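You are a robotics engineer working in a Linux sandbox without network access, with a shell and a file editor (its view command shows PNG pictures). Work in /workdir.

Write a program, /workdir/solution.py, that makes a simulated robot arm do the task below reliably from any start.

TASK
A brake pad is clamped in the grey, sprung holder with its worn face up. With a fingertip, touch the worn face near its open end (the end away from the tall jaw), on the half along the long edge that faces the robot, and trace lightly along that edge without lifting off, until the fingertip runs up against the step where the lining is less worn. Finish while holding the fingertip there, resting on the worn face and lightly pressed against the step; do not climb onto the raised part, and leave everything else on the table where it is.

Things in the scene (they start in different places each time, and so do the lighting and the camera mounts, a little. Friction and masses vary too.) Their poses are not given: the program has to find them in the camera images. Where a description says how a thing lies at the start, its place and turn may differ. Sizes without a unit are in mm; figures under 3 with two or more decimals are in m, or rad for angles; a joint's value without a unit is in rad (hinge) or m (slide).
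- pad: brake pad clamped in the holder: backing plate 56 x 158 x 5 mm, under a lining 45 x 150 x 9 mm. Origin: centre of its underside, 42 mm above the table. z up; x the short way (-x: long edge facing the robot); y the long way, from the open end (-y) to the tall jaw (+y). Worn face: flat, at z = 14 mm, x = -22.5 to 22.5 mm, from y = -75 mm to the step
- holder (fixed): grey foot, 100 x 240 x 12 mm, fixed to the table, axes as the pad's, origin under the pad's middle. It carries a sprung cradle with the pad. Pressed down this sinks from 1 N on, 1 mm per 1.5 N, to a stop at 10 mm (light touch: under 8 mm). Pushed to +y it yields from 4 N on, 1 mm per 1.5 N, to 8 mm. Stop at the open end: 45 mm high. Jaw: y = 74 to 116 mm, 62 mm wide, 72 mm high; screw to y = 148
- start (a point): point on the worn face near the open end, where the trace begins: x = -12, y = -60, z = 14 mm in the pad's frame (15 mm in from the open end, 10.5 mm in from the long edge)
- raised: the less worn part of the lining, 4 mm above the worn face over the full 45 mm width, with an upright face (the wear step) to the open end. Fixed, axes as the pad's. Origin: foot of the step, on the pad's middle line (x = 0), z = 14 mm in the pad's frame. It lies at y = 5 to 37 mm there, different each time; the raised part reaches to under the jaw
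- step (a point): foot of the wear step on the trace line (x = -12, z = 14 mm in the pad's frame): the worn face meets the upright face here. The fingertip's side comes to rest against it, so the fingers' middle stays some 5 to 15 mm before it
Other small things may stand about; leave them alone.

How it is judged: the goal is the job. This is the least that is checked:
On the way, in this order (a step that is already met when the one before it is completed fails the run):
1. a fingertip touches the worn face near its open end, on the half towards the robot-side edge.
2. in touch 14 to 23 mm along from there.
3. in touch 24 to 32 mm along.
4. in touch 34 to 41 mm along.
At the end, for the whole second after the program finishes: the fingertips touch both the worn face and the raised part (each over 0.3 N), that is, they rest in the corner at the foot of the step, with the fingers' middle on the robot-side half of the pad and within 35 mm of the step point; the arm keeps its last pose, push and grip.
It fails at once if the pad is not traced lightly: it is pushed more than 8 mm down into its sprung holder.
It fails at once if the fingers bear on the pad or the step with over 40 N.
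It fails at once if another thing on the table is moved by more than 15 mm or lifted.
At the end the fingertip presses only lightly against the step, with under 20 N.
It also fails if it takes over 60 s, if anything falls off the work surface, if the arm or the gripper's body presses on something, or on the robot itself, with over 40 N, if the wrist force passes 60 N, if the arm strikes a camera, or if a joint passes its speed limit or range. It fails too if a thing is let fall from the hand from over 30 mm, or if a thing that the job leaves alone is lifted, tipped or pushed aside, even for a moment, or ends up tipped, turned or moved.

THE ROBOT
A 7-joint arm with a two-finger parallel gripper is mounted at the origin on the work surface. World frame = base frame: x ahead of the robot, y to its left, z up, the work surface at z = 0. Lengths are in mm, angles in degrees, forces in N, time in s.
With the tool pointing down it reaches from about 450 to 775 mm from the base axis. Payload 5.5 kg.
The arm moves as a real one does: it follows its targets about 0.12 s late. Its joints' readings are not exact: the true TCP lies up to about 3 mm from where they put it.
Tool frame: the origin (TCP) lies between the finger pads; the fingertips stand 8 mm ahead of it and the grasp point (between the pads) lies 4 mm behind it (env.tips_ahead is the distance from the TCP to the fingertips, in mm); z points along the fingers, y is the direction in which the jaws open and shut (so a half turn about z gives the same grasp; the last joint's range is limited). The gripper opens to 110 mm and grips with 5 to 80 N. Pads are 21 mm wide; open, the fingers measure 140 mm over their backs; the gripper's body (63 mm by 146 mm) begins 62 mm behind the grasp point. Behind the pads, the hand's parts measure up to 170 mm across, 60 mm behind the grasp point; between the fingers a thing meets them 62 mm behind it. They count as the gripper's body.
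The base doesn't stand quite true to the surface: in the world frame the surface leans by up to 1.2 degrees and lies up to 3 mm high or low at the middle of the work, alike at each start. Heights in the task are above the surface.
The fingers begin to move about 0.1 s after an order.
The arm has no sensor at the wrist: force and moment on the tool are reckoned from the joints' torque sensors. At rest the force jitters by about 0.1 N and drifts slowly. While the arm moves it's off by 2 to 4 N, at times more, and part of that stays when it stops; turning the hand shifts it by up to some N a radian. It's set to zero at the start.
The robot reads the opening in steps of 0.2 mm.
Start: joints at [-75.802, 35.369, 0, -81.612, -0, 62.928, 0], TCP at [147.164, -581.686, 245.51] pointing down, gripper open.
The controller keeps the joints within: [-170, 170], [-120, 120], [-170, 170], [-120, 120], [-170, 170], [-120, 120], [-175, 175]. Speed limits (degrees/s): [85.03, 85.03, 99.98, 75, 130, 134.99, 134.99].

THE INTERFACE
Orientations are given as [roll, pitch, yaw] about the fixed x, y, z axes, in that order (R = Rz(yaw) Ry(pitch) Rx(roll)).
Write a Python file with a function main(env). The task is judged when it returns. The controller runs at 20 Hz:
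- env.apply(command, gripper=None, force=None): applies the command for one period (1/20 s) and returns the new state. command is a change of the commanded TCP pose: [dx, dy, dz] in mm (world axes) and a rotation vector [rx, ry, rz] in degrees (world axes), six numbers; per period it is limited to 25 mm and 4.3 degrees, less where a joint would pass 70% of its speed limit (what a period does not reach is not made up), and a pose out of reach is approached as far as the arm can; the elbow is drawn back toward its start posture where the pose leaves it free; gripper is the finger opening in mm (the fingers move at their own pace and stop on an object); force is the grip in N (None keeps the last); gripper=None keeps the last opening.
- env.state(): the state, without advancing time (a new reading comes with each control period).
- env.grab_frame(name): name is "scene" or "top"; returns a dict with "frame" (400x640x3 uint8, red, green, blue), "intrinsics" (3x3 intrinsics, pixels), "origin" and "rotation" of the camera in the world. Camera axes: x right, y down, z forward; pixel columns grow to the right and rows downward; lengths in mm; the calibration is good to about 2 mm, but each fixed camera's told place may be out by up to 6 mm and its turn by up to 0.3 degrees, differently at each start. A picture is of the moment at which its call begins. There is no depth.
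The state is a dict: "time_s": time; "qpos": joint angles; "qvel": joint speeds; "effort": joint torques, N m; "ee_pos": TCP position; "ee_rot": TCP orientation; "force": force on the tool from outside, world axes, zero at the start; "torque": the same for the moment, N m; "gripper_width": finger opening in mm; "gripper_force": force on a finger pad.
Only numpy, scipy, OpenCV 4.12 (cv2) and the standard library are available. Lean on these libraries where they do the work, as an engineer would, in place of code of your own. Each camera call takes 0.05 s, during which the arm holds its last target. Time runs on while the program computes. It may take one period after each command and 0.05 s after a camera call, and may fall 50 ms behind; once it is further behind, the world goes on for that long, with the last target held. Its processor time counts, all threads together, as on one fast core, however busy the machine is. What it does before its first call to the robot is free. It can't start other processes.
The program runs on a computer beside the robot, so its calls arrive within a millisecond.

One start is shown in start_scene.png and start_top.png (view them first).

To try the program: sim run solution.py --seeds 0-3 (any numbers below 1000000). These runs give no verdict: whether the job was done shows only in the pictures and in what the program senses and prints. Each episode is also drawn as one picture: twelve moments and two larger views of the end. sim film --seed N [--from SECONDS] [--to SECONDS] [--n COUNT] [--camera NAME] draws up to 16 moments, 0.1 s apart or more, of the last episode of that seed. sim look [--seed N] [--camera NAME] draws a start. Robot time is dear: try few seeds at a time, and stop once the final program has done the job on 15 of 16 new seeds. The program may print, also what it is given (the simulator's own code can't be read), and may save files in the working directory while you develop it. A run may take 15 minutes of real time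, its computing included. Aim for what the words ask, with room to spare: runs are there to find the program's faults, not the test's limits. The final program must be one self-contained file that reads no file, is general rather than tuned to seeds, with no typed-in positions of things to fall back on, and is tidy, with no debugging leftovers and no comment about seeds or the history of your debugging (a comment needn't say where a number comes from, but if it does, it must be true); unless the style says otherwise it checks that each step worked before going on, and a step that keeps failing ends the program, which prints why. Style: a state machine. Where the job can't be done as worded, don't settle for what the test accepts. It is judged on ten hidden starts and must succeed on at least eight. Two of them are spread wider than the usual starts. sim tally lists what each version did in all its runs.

View /workdir/start_scene.png

View /workdir/start_top.png

```bash
cd /workdir; ls -la; sim --help; sim run --help; sim look --help; sim film --help
```

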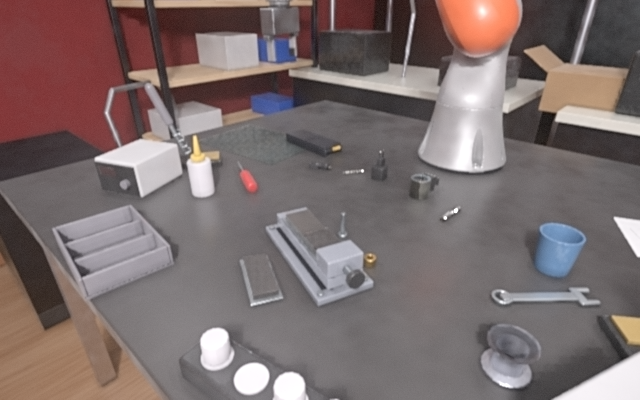

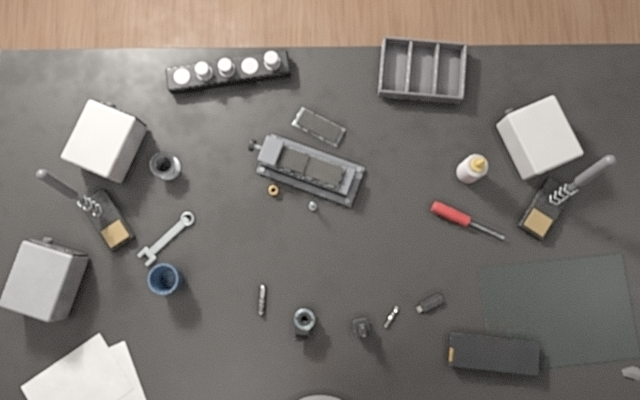

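```text
total 672
drwxr-xr-x  3 agent agent   4096 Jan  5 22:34 .
drwxr-xr-x 23 root  root    4096 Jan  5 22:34 ..
drwxr-xr-x  2 agent agent   4096 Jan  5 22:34 pics
-rw-r--r--  1 agent agent 331877 Jan  1  1970 start_scene.png
-rw-r--r--  1 agent agent 339028 Jan  1  1970 start_top.png
usage: sim [-h] {run,look,film,tally} ...

positional arguments:
  {run,look,film,tally}

options:
  -h, --help            show this help message and exit
usage: sim run [-h] [--seeds SEEDS] [--film] program

positional arguments:
  program

options:
  -h, --help     show this help message and exit
  --seeds SEEDS
  --film
usage: sim look [-h] [--seed SEED] [--camera CAMERA]

options:
  -h, --help       show this help message and exit
  --seed SEED
  --camera CAMERA
usage: sim film [-h] [--seed SEED] [--from START] [--to STOP] [--n N]
                [--camera CAMERA]

options:
  -h, --help       show this help message and exit
  --seed SEED
  --from START
  --to STOP
  --n N
  --camera CAMERA
```

```bash
cd /workdir; sim look --seed 1; sim look --seed 2 --camera top; ls pics; sim tally; nproc; python3 -c "import cv2,scipy,numpy;print(cv2.__version__,scipy.__version__,numpy.__version__)"; python3 -c "import matplotlib"
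python3 -c "
import cv2,numpy as np
a=cv2.imread('start_top.png')[110:230,230:390];b=cv2.imread('start_scene.png')[190:310,235:395]
cv2.imwrite('z.png',np.vstack([cv2.resize(i,None,fx=6,fy=6,interpolation=cv2.INTER_CUBIC) for i in (a,b)]))"
```

View /workdir/z.png

```text
picture: /workdir/pics/look_1.png
picture: /workdir/pics/look_2.png
look_1.png
look_2.png
no runs yet
4
4.12.0 1.16.1 2.3.5
Traceback (most recent call last):
  File "<string>", line 1, in <module>
    import matplotlib
ModuleNotFoundError: No module named 'matplotlib'
```

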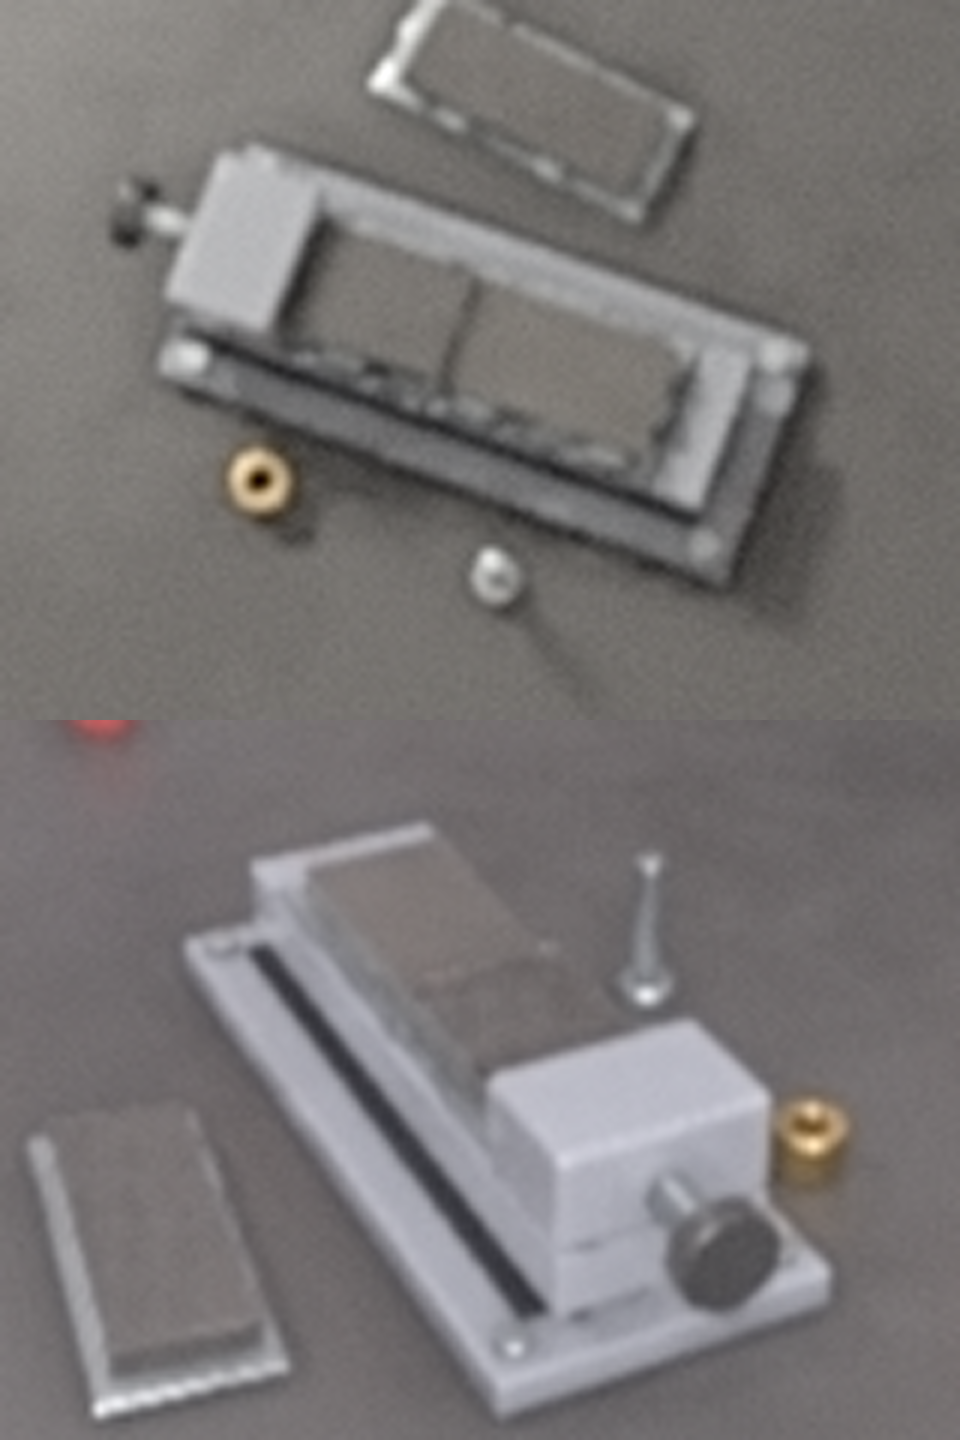

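View /workdir/pics/look_1.png

View /workdir/pics/look_2.png

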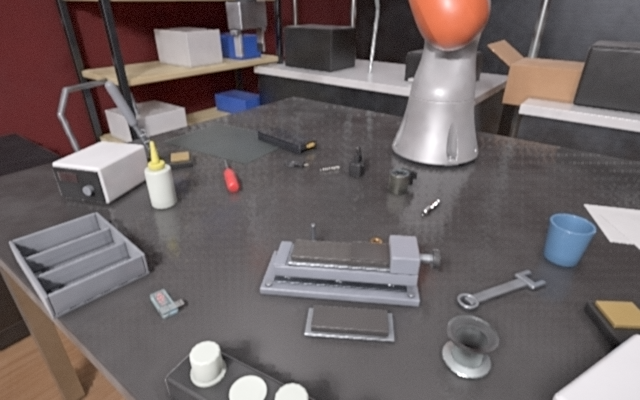

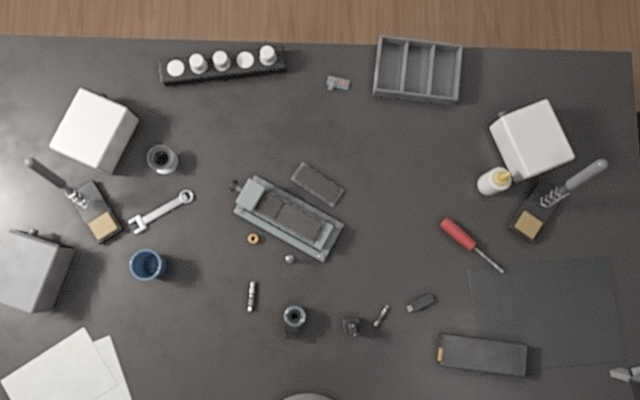

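```bash
cd /workdir; mkdir -p data; cat > cap.py <<'E'
import numpy as np, pickle, os, zlib
def main(env):
    d={n:[env.grab_frame(n) for _ in range(3)] for n in ("top","scene")}
    k=zlib.crc32(d['top'][0]['frame'].tobytes())
    pickle.dump(d,open('data/c%08x.pkl'%k,'wb'))
    print('%08x'%k)
    np.set_printoptions(precision=3,suppress=True)
    for n in d: print(n,{k:np.array(v).ravel() for k,v in d[n][0].items() if k!='frame'})
    print(env.state(),env.tips_ahead)
E
time sim run cap.py --seeds 0-7; ls data pics
```

```text
seed 0: ran (1.6 s)
  peaks (forces smoothed over 0.04 s; joint_speed as a share of its limit): {'wrist_N': 0.04, 'joint_speed': 0.0}
  printed:
    e2ec1f69
    top {'intrinsics': array([518.294,   0.   , 323.655,   0.   , 518.294, 201.951,   0.   ,
             0.   ,   1.   ]), 'origin': array([ 367.011,  -18.547, 1188.825]), 'rotation': array([-170.877,   -0.394,  -90.424])}
    scene {'intrinsics': array([384.352,   0.   , 322.538,   0.   , 384.352, 203.921,   0.   ,
             0.   ,   1.   ]), 'origin': array([1040.133,  406.635,  441.806]), 'rotation': array([-120.617,    0.392,  129.492])}
    {'time_s': 0.3, 'qpos': array([-75.803,  35.369,  -0.   , -81.612,   0.   ,  62.928,  -0.   ]), 'qvel': array([ 0.039,  0.019, -0.014, -0.046, -0.007, -0.032,  0.004]), 'effort': array([ -0.899, -60.499,  -0.976,  24.52 ,  -0.673,   0.071,   0.018]), 'ee_pos': array([ 147.159, -581.688,  245.511]), 'ee_rot': array([180.   ,   0.091, 104.197]), 'force': array([-0.109, -0.054, -0.027]), 'torque': array([-0.018,  0.011, -0.001]), 'gripper_force': 0.0, 'gripper_width': 110.594} 8.0
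seed 1: ran (1.6 s)
  peaks (forces smoothed over 0.04 s; joint_speed as a share of its limit): {'wrist_N': 0.04, 'joint_speed': 0.0}
  printed:
    f8a6097a
    top {'intrinsics': array([518.294,   0.   , 323.655,   0.   , 518.294, 201.951,   0.   ,
             0.   ,   1.   ]), 'origin': array([ 349.13 ,   -7.867, 1209.512]), 'rotation': array([-170.365,   -0.058,  -91.143])}
    scene {'intrinsics': array([384.352,   0.   , 322.538,   0.   , 384.352, 203.921,   0.   ,
             0.   ,   1.   ]), 'origin': array([1043.615,  385.024,  403.598]), 'rotation': array([-119.128,    0.433,  127.175])}
    {'time_s': 0.3, 'qpos': array([-75.802,  35.368,  -0.   , -81.612,  -0.   ,  62.928,  -0.   ]), 'qvel': array([ 0.006, -0.002,  0.002,  0.013, -0.015, -0.015,  0.026]), 'effort': array([ -0.992, -60.55 ,  -1.008,  24.462,  -0.677,   0.012,   0.001]), 'ee_pos': array([ 147.163, -581.686,  245.514]), 'ee_rot': array([-180.   ,    0.092,  104.198]), 'force': array([-0.141, -0.07 ,  0.031]), 'torque': array([ 0.006, -0.003, -0.005]), 'gripper_force': 0.0, 'gripper_width': 110.594} 8.0
seed 2: ran (1.6 s)
  peaks (forces smoothed over 0.04 s; joint_speed as a share of its limit): {'wrist_N': 0.04, 'joint_speed': 0.0}
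  printed:
    3e03ddc4
    top {'intrinsics': array([518.294,   0.   , 323.655,   0.   , 518.294, 201.951,   0.   ,
             0.   ,   1.   ]), 'origin': array([ 360.462,    9.116, 1214.938]), 'rotation': array([-170.655,   -1.854,  -89.201])}
    scene {'intrinsics': array([384.352,   0.   , 322.538,   0.   , 384.352, 203.921,   0.   ,
             0.   ,   1.   ]), 'origin': array([1059.694,  412.719,  427.893]), 'rotation': array([-119.485,    2.144,  129.566])}
    {'time_s': 0.3, 'qpos': array([-75.802,  35.369,  -0.   , -81.612,   0.   ,  62.928,   0.   ]), 'qvel': array([-0.001, -0.007, -0.022,  0.029, -0.028, -0.058, -0.002]), 'effort': array([ -0.985, -60.568,  -0.995,  24.529,  -0.681,   0.016,  -0.046]), 'ee_pos': array([ 147.162, -581.686,  245.508]), 'ee_rot': array([180.   ,   0.091, 104.197]), 'force': array([ 0.079, -0.148,  0.004]), 'torque': array([ 0.005,  0.005, -0.005]), 'gripper_force': 0.0, 'gripper_width': 110.594} 8.0
seed 3: ran (1.6 s)
  peaks (forces smoothed over 0.04 s; joint_speed as a share of its limit): {'wrist_N': 0.04, 'joint_speed': 0.0}
  printed:
    8f617344
    top {'intrinsics': array([518.294,   0.   , 323.655,   0.   , 518.294, 201.951,   0.   ,
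             0.   ,   1.   ]), 'origin': array([ 373.473,   -7.677, 1216.169]), 'rotation': array([-172.368,    0.112,  -88.661])}
    scene {'intrinsics': array([384.352,   0.   , 322.538,   0.   , 384.352, 203.921,   0.   ,
             0.   ,   1.   ]), 'origin': array([1058.895,  397.285,  429.233]), 'rotation': array([-119.966,    1.298,  128.807])}
    {'time_s': 0.3, 'qpos': array([-75.802,  35.369,  -0.   , -81.612,   0.001,  62.928,   0.   ]), 'qvel': array([ 0.02 ,  0.009, -0.012, -0.043,  0.007, -0.051,  0.018]), 'effort': array([ -0.918, -60.523,  -0.97 ,  24.51 ,  -0.683,   0.024,   0.031]), 'ee_pos': array([ 147.168, -581.684,  245.509]), 'ee_rot': array([180.   ,   0.091, 104.197]), 'force': array([-0.08 ,  0.069, -0.013]), 'torque': array([-0.   , -0.007,  0.006]), 'gripper_force': 0.0, 'gripper_width': 110.594} 8.0
seed 4: ran (1.6 s)
  peaks (forces smoothed over 0.04 s; joint_speed as a share of its limit): {'wrist_N': 0.04, 'joint_speed': 0.0}
  printed:
    742e42b3
    top {'intrinsics': array([518.294,   0.   , 323.655,   0.   , 518.294, 201.951,   0.   ,
             0.   ,   1.   ]), 'origin': array([ 350.124,  -20.953, 1212.986]), 'rotation': array([-170.239,    0.495,  -89.306])}
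    scene {'intrinsics': array([384.352,   0.   , 322.538,   0.   , 384.352, 203.921,   0.   ,
             0.   ,   1.   ]), 'origin': array([1056.474,  422.366,  428.701]), 'rotation': array([-118.466,    1.277,  127.602])}
    {'time_s': 0.3, 'qpos': array([-75.802,  35.369,  -0.   , -81.612,   0.   ,  62.928,  -0.   ]), 'qvel': array([ 0.001, -0.007,  0.014, -0.02 ,  0.002, -0.036,  0.005]), 'effort': array([ -1.037, -60.506,  -1.033,  24.489,  -0.714,   0.051,  -0.008]), 'ee_pos': array([ 147.163, -581.684,  245.509]), 'ee_rot': array([-180.   ,    0.091,  104.198]), 'force': array([ 0.13 , -0.182,  0.05 ]), 'torque': array([-0.009, -0.004,  0.001]), 'gripper_force': 0.0, 'gripper_width': 110.594} 8.0
seed 5: ran (1.6 s)
  peaks (forces smoothed over 0.04 s; joint_speed as a share of its limit): {'wrist_N': 0.04, 'joint_speed': 0.0}
  printed:
    bc228e85
    top {'intrinsics': array([518.294,   0.   , 323.655,   0.   , 518.294, 201.951,   0.   ,
             0.   ,   1.   ]), 'origin': array([ 359.242,    3.93 , 1200.693]), 'rotation': array([-171.116,   -1.244,  -90.944])}
    scene {'intrinsics': array([384.352,   0.   , 322.538,   0.   , 384.352, 203.921,   0.   ,
             0.   ,   1.   ]), 'origin': array([1046.717,  394.358,  427.859]), 'rotation': array([-119.246,   -0.304,  130.469])}
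    {'time_s': 0.3, 'qpos': array([-75.802,  35.369,   0.   , -81.612,   0.   ,  62.928,  -0.   ]), 'qvel': array([ 0.014,  0.02 ,  0.014,  0.037,  0.028, -0.007,  0.022]), 'effort': array([ -0.987, -60.5  ,  -0.984,  24.481,  -0.66 ,   0.122,   0.033]), 'ee_pos': array([ 147.173, -581.682,  245.507]), 'ee_rot': array([180.   ,   0.091, 104.199]), 'force': array([ 0.04 , -0.061, -0.019]), 'torque': array([-0.013,  0.003,  0.   ]), 'gripper_force': 0.0, 'gripper_width': 110.594} 8.0
seed 6: ran (1.6 s)
  peaks (forces smoothed over 0.04 s; joint_speed as a share of its limit): {'wrist_N': 0.04, 'joint_speed': 0.0}
  printed:
    e37744ae
    top {'intrinsics': array([518.294,   0.   , 323.655,   0.   , 518.294, 201.951,   0.   ,
             0.   ,   1.   ]), 'origin': array([ 386.36 ,  -22.054, 1203.723]), 'rotation': array([-171.813,   -0.484,  -89.28 ])}
    scene {'intrinsics': array([384.352,   0.   , 322.538,   0.   , 384.352, 203.921,   0.   ,
             0.   ,   1.   ]), 'origin': array([1041.929,  400.798,  434.408]), 'rotation': array([-120.329,    0.801,  128.312])}
    {'time_s': 0.3, 'qpos': array([-75.802,  35.369,   0.001, -81.612,   0.   ,  62.928,  -0.   ]), 'qvel': array([ 0.028, -0.018,  0.009, -0.   ,  0.026, -0.071,  0.021]), 'effort': array([ -0.999, -60.546,  -1.011,  24.529,  -0.699,   0.057,   0.03 ]), 'ee_pos': array([ 147.171, -581.688,  245.512]), 'ee_rot': array([180.   ,   0.092, 104.198]), 'force': array([-0.223, -0.318,  0.011]), 'torque': array([-0.008, -0.005, -0.003]), 'gripper_force': 0.0, 'gripper_width': 110.594} 8.0
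seed 7: ran (1.6 s)
  peaks (forces smoothed over 0.04 s; joint_speed as a share of its limit): {'wrist_N': 0.04, 'joint_speed': 0.0}
  printed:
    e7ad7f5a
    top {'intrinsics': array([518.294,   0.   , 323.655,   0.   , 518.294, 201.951,   0.   ,
             0.   ,   1.   ]), 'origin': array([ 346.213,  -17.376, 1193.521]), 'rotation': array([-170.145,    0.39 ,  -88.293])}
    scene {'intrinsics': array([384.352,   0.   , 322.538,   0.   , 384.352, 203.921,   0.   ,
             0.   ,   1.   ]), 'origin': array([1035.084,  389.253,  402.762]), 'rotation': array([-118.522,    2.142,  129.137])}
    {'time_s': 0.3, 'qpos': array([-75.803,  35.369,   0.   , -81.612,  -0.001,  62.928,  -0.   ]), 'qvel': array([-0.015,  0.044,  0.037, -0.025, -0.02 , -0.035,  0.007]), 'effort': array([ -0.92 , -60.492,  -0.976,  24.555,  -0.695,   0.014,  -0.012]), 'ee_pos': array([ 147.16 , -581.686,  245.511]), 'ee_rot': array([-180.   ,    0.091,  104.198]), 'force': array([-0.088, -0.062,  0.1  ]), 'torque': array([ 0.01 , -0.004, -0.004]), 'gripper_force': 0.0, 'gripper_width': 110.594} 8.0
8 run
data:
c3e03ddc4.pkl
c742e42b3.pkl
c8f617344.pkl
cbc228e85.pkl
ce2ec1f69.pkl
ce37744ae.pkl
ce7ad7f5a.pkl
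cf8a6097a.pkl

pics:
look_1.png
look_2.png

real	0m14.865s
user	0m0.031s
sys	0m0.004s
```

```bash
cd /workdir; cat > common.py <<'E'
import pickle,glob,os,numpy as np,cv2
from scipy.spatial.transform import Rotation as Rot
def load(): return [pickle.load(open(f,'rb')) for f in sorted(glob.glob('data/c*.pkl'),key=os.path.getmtime)]
def avg(fs): return np.mean([f['frame'] for f in fs],0).astype(np.float32)
def proj(f,P):
    R=Rot.from_euler('xyz',f['rotation'],degrees=True).as_matrix()
    q=(np.asarray(P)-f['origin'])@R@np.array(f['intrinsics']).T
    return q[...,:2]/q[...,2:]
E
python3 -c "
from common import *
D=load()
for n,(y0,x0,h,w) in dict(top=(110,215,160,200),scene=(170,220,184,230)).items():
  t=[cv2.resize(avg(d[n])[y0:y0+h,x0:x0+w,::-1],(600,480),interpolation=cv2.INTER_CUBIC) for d in D];t.append(t[0]*0)
  cv2.imwrite(n+'.png',np.vstack([np.hstack(t[i:i+3]) for i in (0,3,6)]))
"
```

View /workdir/top.png

View /workdir/scene.png

```text
[ WARN:0@0.461] global loadsave.cpp:1063 imwrite_ Unsupported depth image for selected encoder is fallbacked to CV_8U.
```

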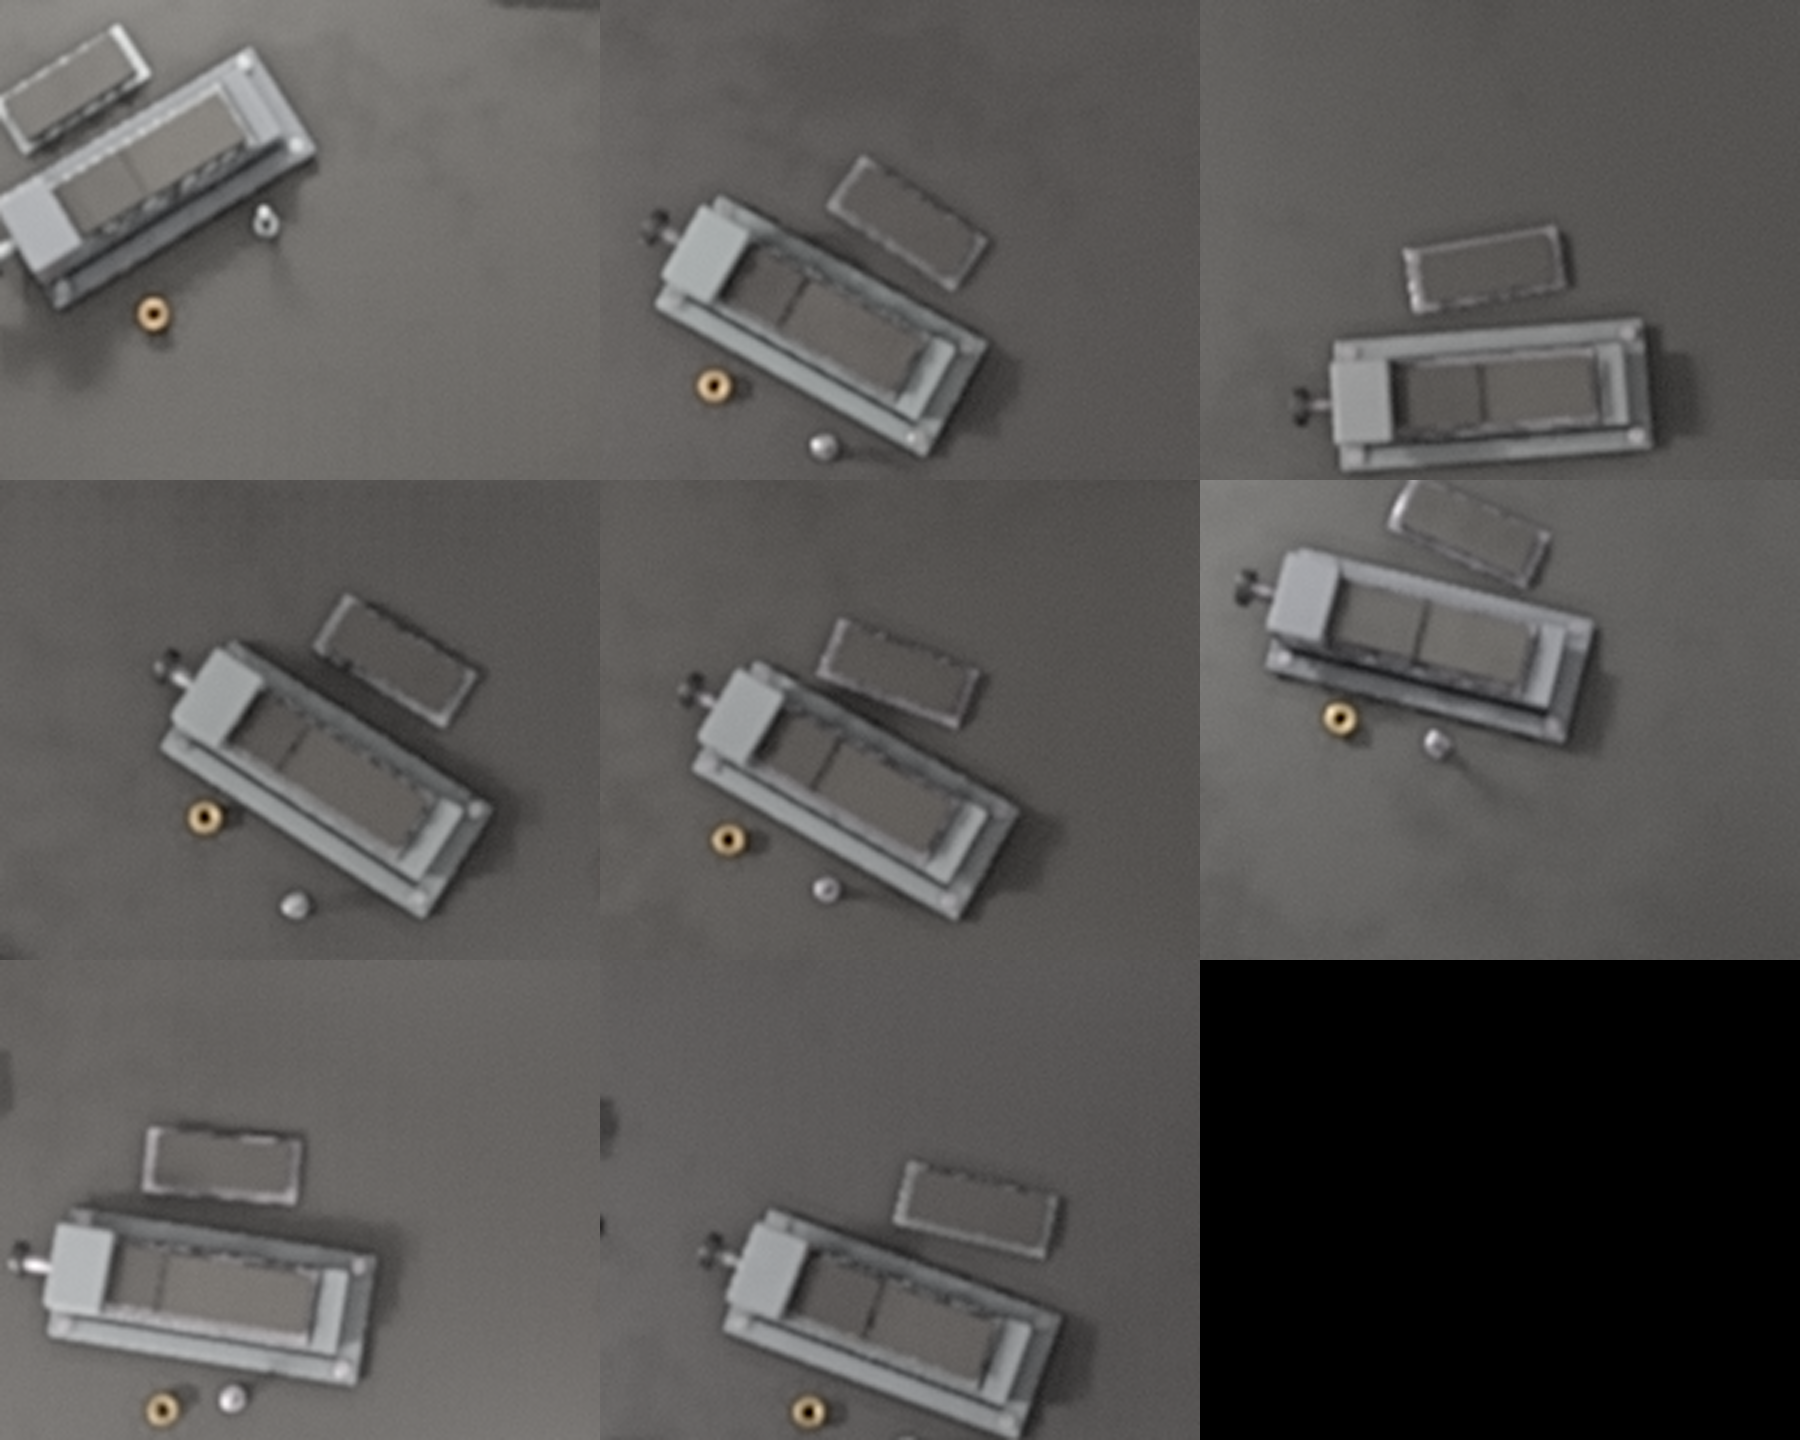

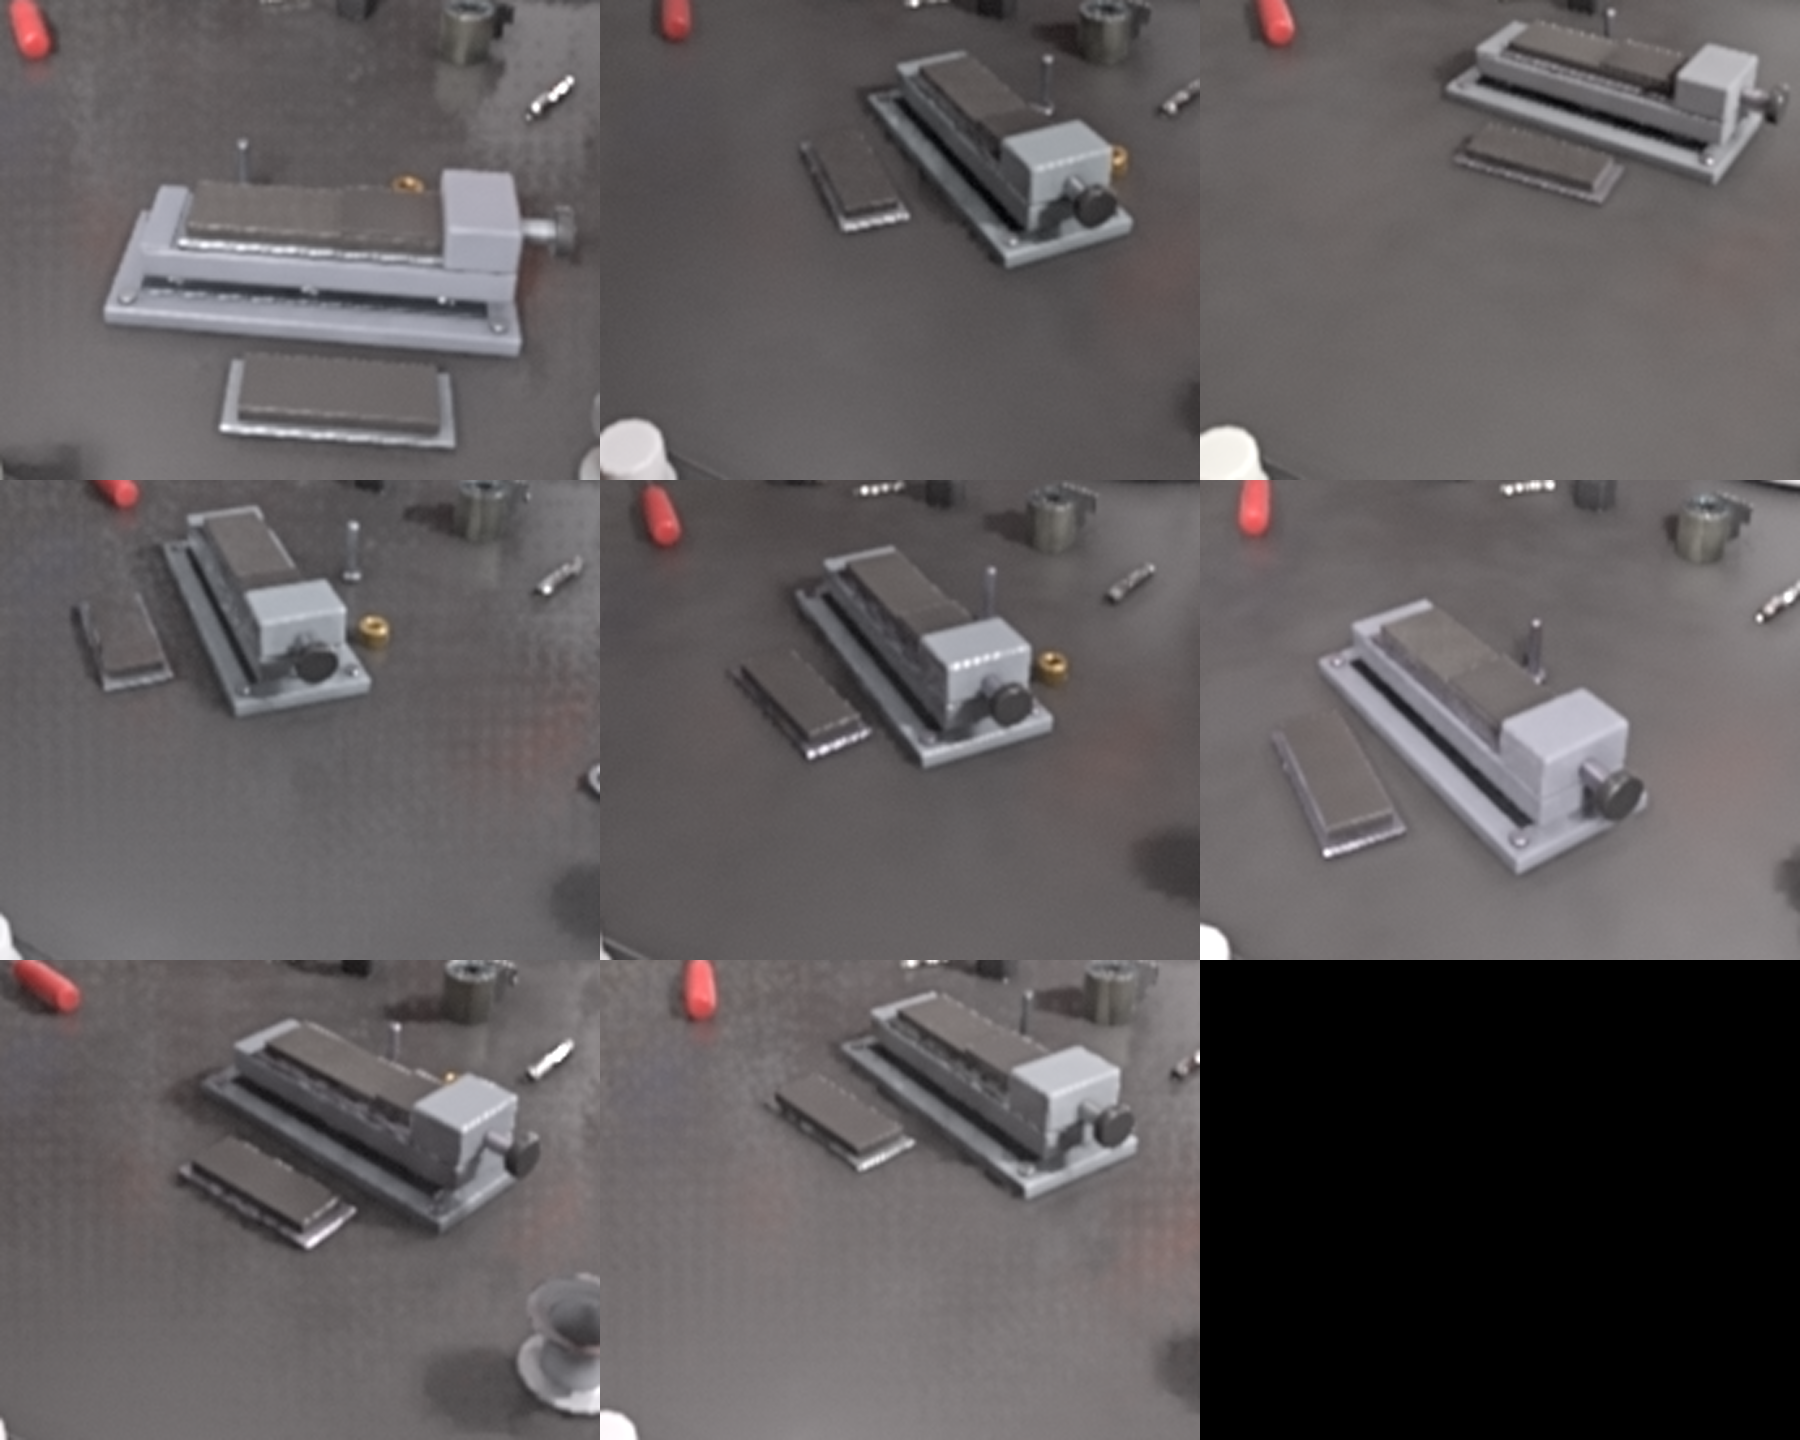

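```bash
cd /workdir; cat > vis.py <<'E'
import cv2
import numpy as np
from scipy import ndimage, optimize
from scipy.spatial.transform import Rotation

# Holder frame: the pad's axes, origin on the table under the pad's middle. Lengths in mm.
FACE_Z = 56.0
# Boxes as (half width, y from, y to, z from, z to).
BOXES = {
    "foot": (50, -120, 120, 0, 12),
    "cradle": (31, -95, 116, 26, 42),
    "stop": (31, -95, -79, 26, 45),
    "jaw": (31, 74, 116, 26, 72),
    "lining": (22.5, -75, 74, 42, FACE_Z),
    "raised": (22.5, 21, 74, 42, FACE_Z + 4),
}


class Picture:
    """A few averaged frames of one camera, with its calibration."""

    def __init__(self, shots):
        self.rgb = np.mean([s["frame"] for s in shots], axis=0).astype(np.float32)
        self.grey = np.log(self.rgb.mean(axis=2) + 20)
        self.K = np.asarray(shots[0]["intrinsics"], float)
        self.origin = np.asarray(shots[0]["origin"], float)
        self.R = Rotation.from_euler("xyz", shots[0]["rotation"], degrees=True).as_matrix()

    def project(self, points):
        q = (points - self.origin) @ self.R @ self.K.T
        return q[..., :2] / q[..., 2:]

    def sample(self, pixels):
        return ndimage.map_coordinates(self.grey, [pixels[..., 1], pixels[..., 0]], order=1, mode="nearest")


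def turn(yaw):
    return Rotation.from_euler("z", yaw, degrees=True).as_matrix()


def to_world(pose, points):
    """Holder frame to world; pose is (x, y, z, yaw)."""
    return np.asarray(points, float) @ turn(pose[3]).T + pose[:3]


def rectangle(half, y0, y1, z):
    return np.array([[-half, y0, z], [half, y0, z], [half, y1, z], [-half, y1, z]], float)


def top_face(name):
    half, y0, y1, _, z = BOXES[name]
    return rectangle(half, y0, y1, z)


def rough_poses(top, count=4):
    """Best matches of the holder's light and dark pattern in a plan view of the arm's reach."""
    cell, height, radius = 3.0, 45.0, 48
    xs, ys = np.arange(230, 960, cell), np.arange(-560, 560, cell)
    grid = np.stack(np.meshgrid(xs, ys, [height], indexing="ij"), axis=-1)[:, :, 0]
    plan = top.sample(top.project(grid))
    plan = np.clip(plan - cv2.GaussianBlur(plan, (0, 0), 8), -0.25, 0.25)
    best = best_yaw = None
    yaws = np.arange(-90, 91, 5.0)
    scores = []
    for yaw in yaws:
        pattern = np.zeros((2 * radius + 1,) * 2, np.float32)
        for name, shade in (("foot", 0.6), ("stop", 1), ("jaw", 1), ("lining", 0)):
            corners = (top_face(name) @ turn(yaw).T)[:, 1::-1] / cell + radius
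            cv2.fillConvexPoly(pattern, np.round(corners * 16).astype(np.int32), shade, shift=4)
        pattern = cv2.GaussianBlur(pattern, (0, 0), 1) - cv2.GaussianBlur(pattern, (0, 0), 8)
        scores.append(cv2.matchTemplate(plan, pattern, cv2.TM_CCOEFF_NORMED))
    scores = np.array(scores)
    best = scores.max(axis=0)
    poses = []
    for _ in range(count):
        i, j = np.unravel_index(best.argmax(), best.shape)
        poses.append(np.array([xs[i + radius], ys[j + radius], 0, yaws[scores[:, i, j].argmax()], best[i,j]]))
        cv2.circle(best, (int(j), int(i)), 8, -1, -1)
    return poses
E
cat > t1.py <<'E'
from common import *
from vis import *
import time
np.set_printoptions(precision=2,suppress=True,linewidth=200)
for d in load():
    t=time.process_time();p=rough_poses(Picture(d['top']));print(np.array(p[:3]).ravel(),time.process_time()-t)
E
python3 t1.py
```

```text
[ 629.    118.      0.     30.      0.42  815.    283.      0.     10.      0.31  782.   -209.      0.     -5.      0.29] 0.08619192899999994
[518.    58.     0.   -30.     0.57 398.   322.     0.   -10.     0.36 608.   235.     0.   -25.     0.32] 0.07808332699999987
[440.    25.     0.     5.     0.56 422.   220.     0.     5.     0.31 449.   -47.     0.     5.     0.27] 0.07940283199999998
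[539.   -23.     0.   -35.     0.57 383.   265.     0.     5.     0.34 497.   -83.     0.   -35.     0.27] 0.07908991399999987
[530.    49.     0.   -30.     0.53 593.   232.     0.   -10.     0.3  638.   217.     0.   -35.     0.27] 0.07951218599999987
[629.    52.     0.   -15.     0.4  689.   316.     0.    80.     0.3  488.   412.     0.    50.     0.27] 0.07444364699999984
[ 509.     61.      0.    -10.      0.52  482.   -206.      0.    -15.      0.29  815.     -8.      0.    -90.      0.27] 0.0766135670000001
[ 482.     22.      0.    -20.      0.52  644.   -377.      0.     35.      0.26  524.    -68.      0.     65.      0.25] 0.07786234599999986
```

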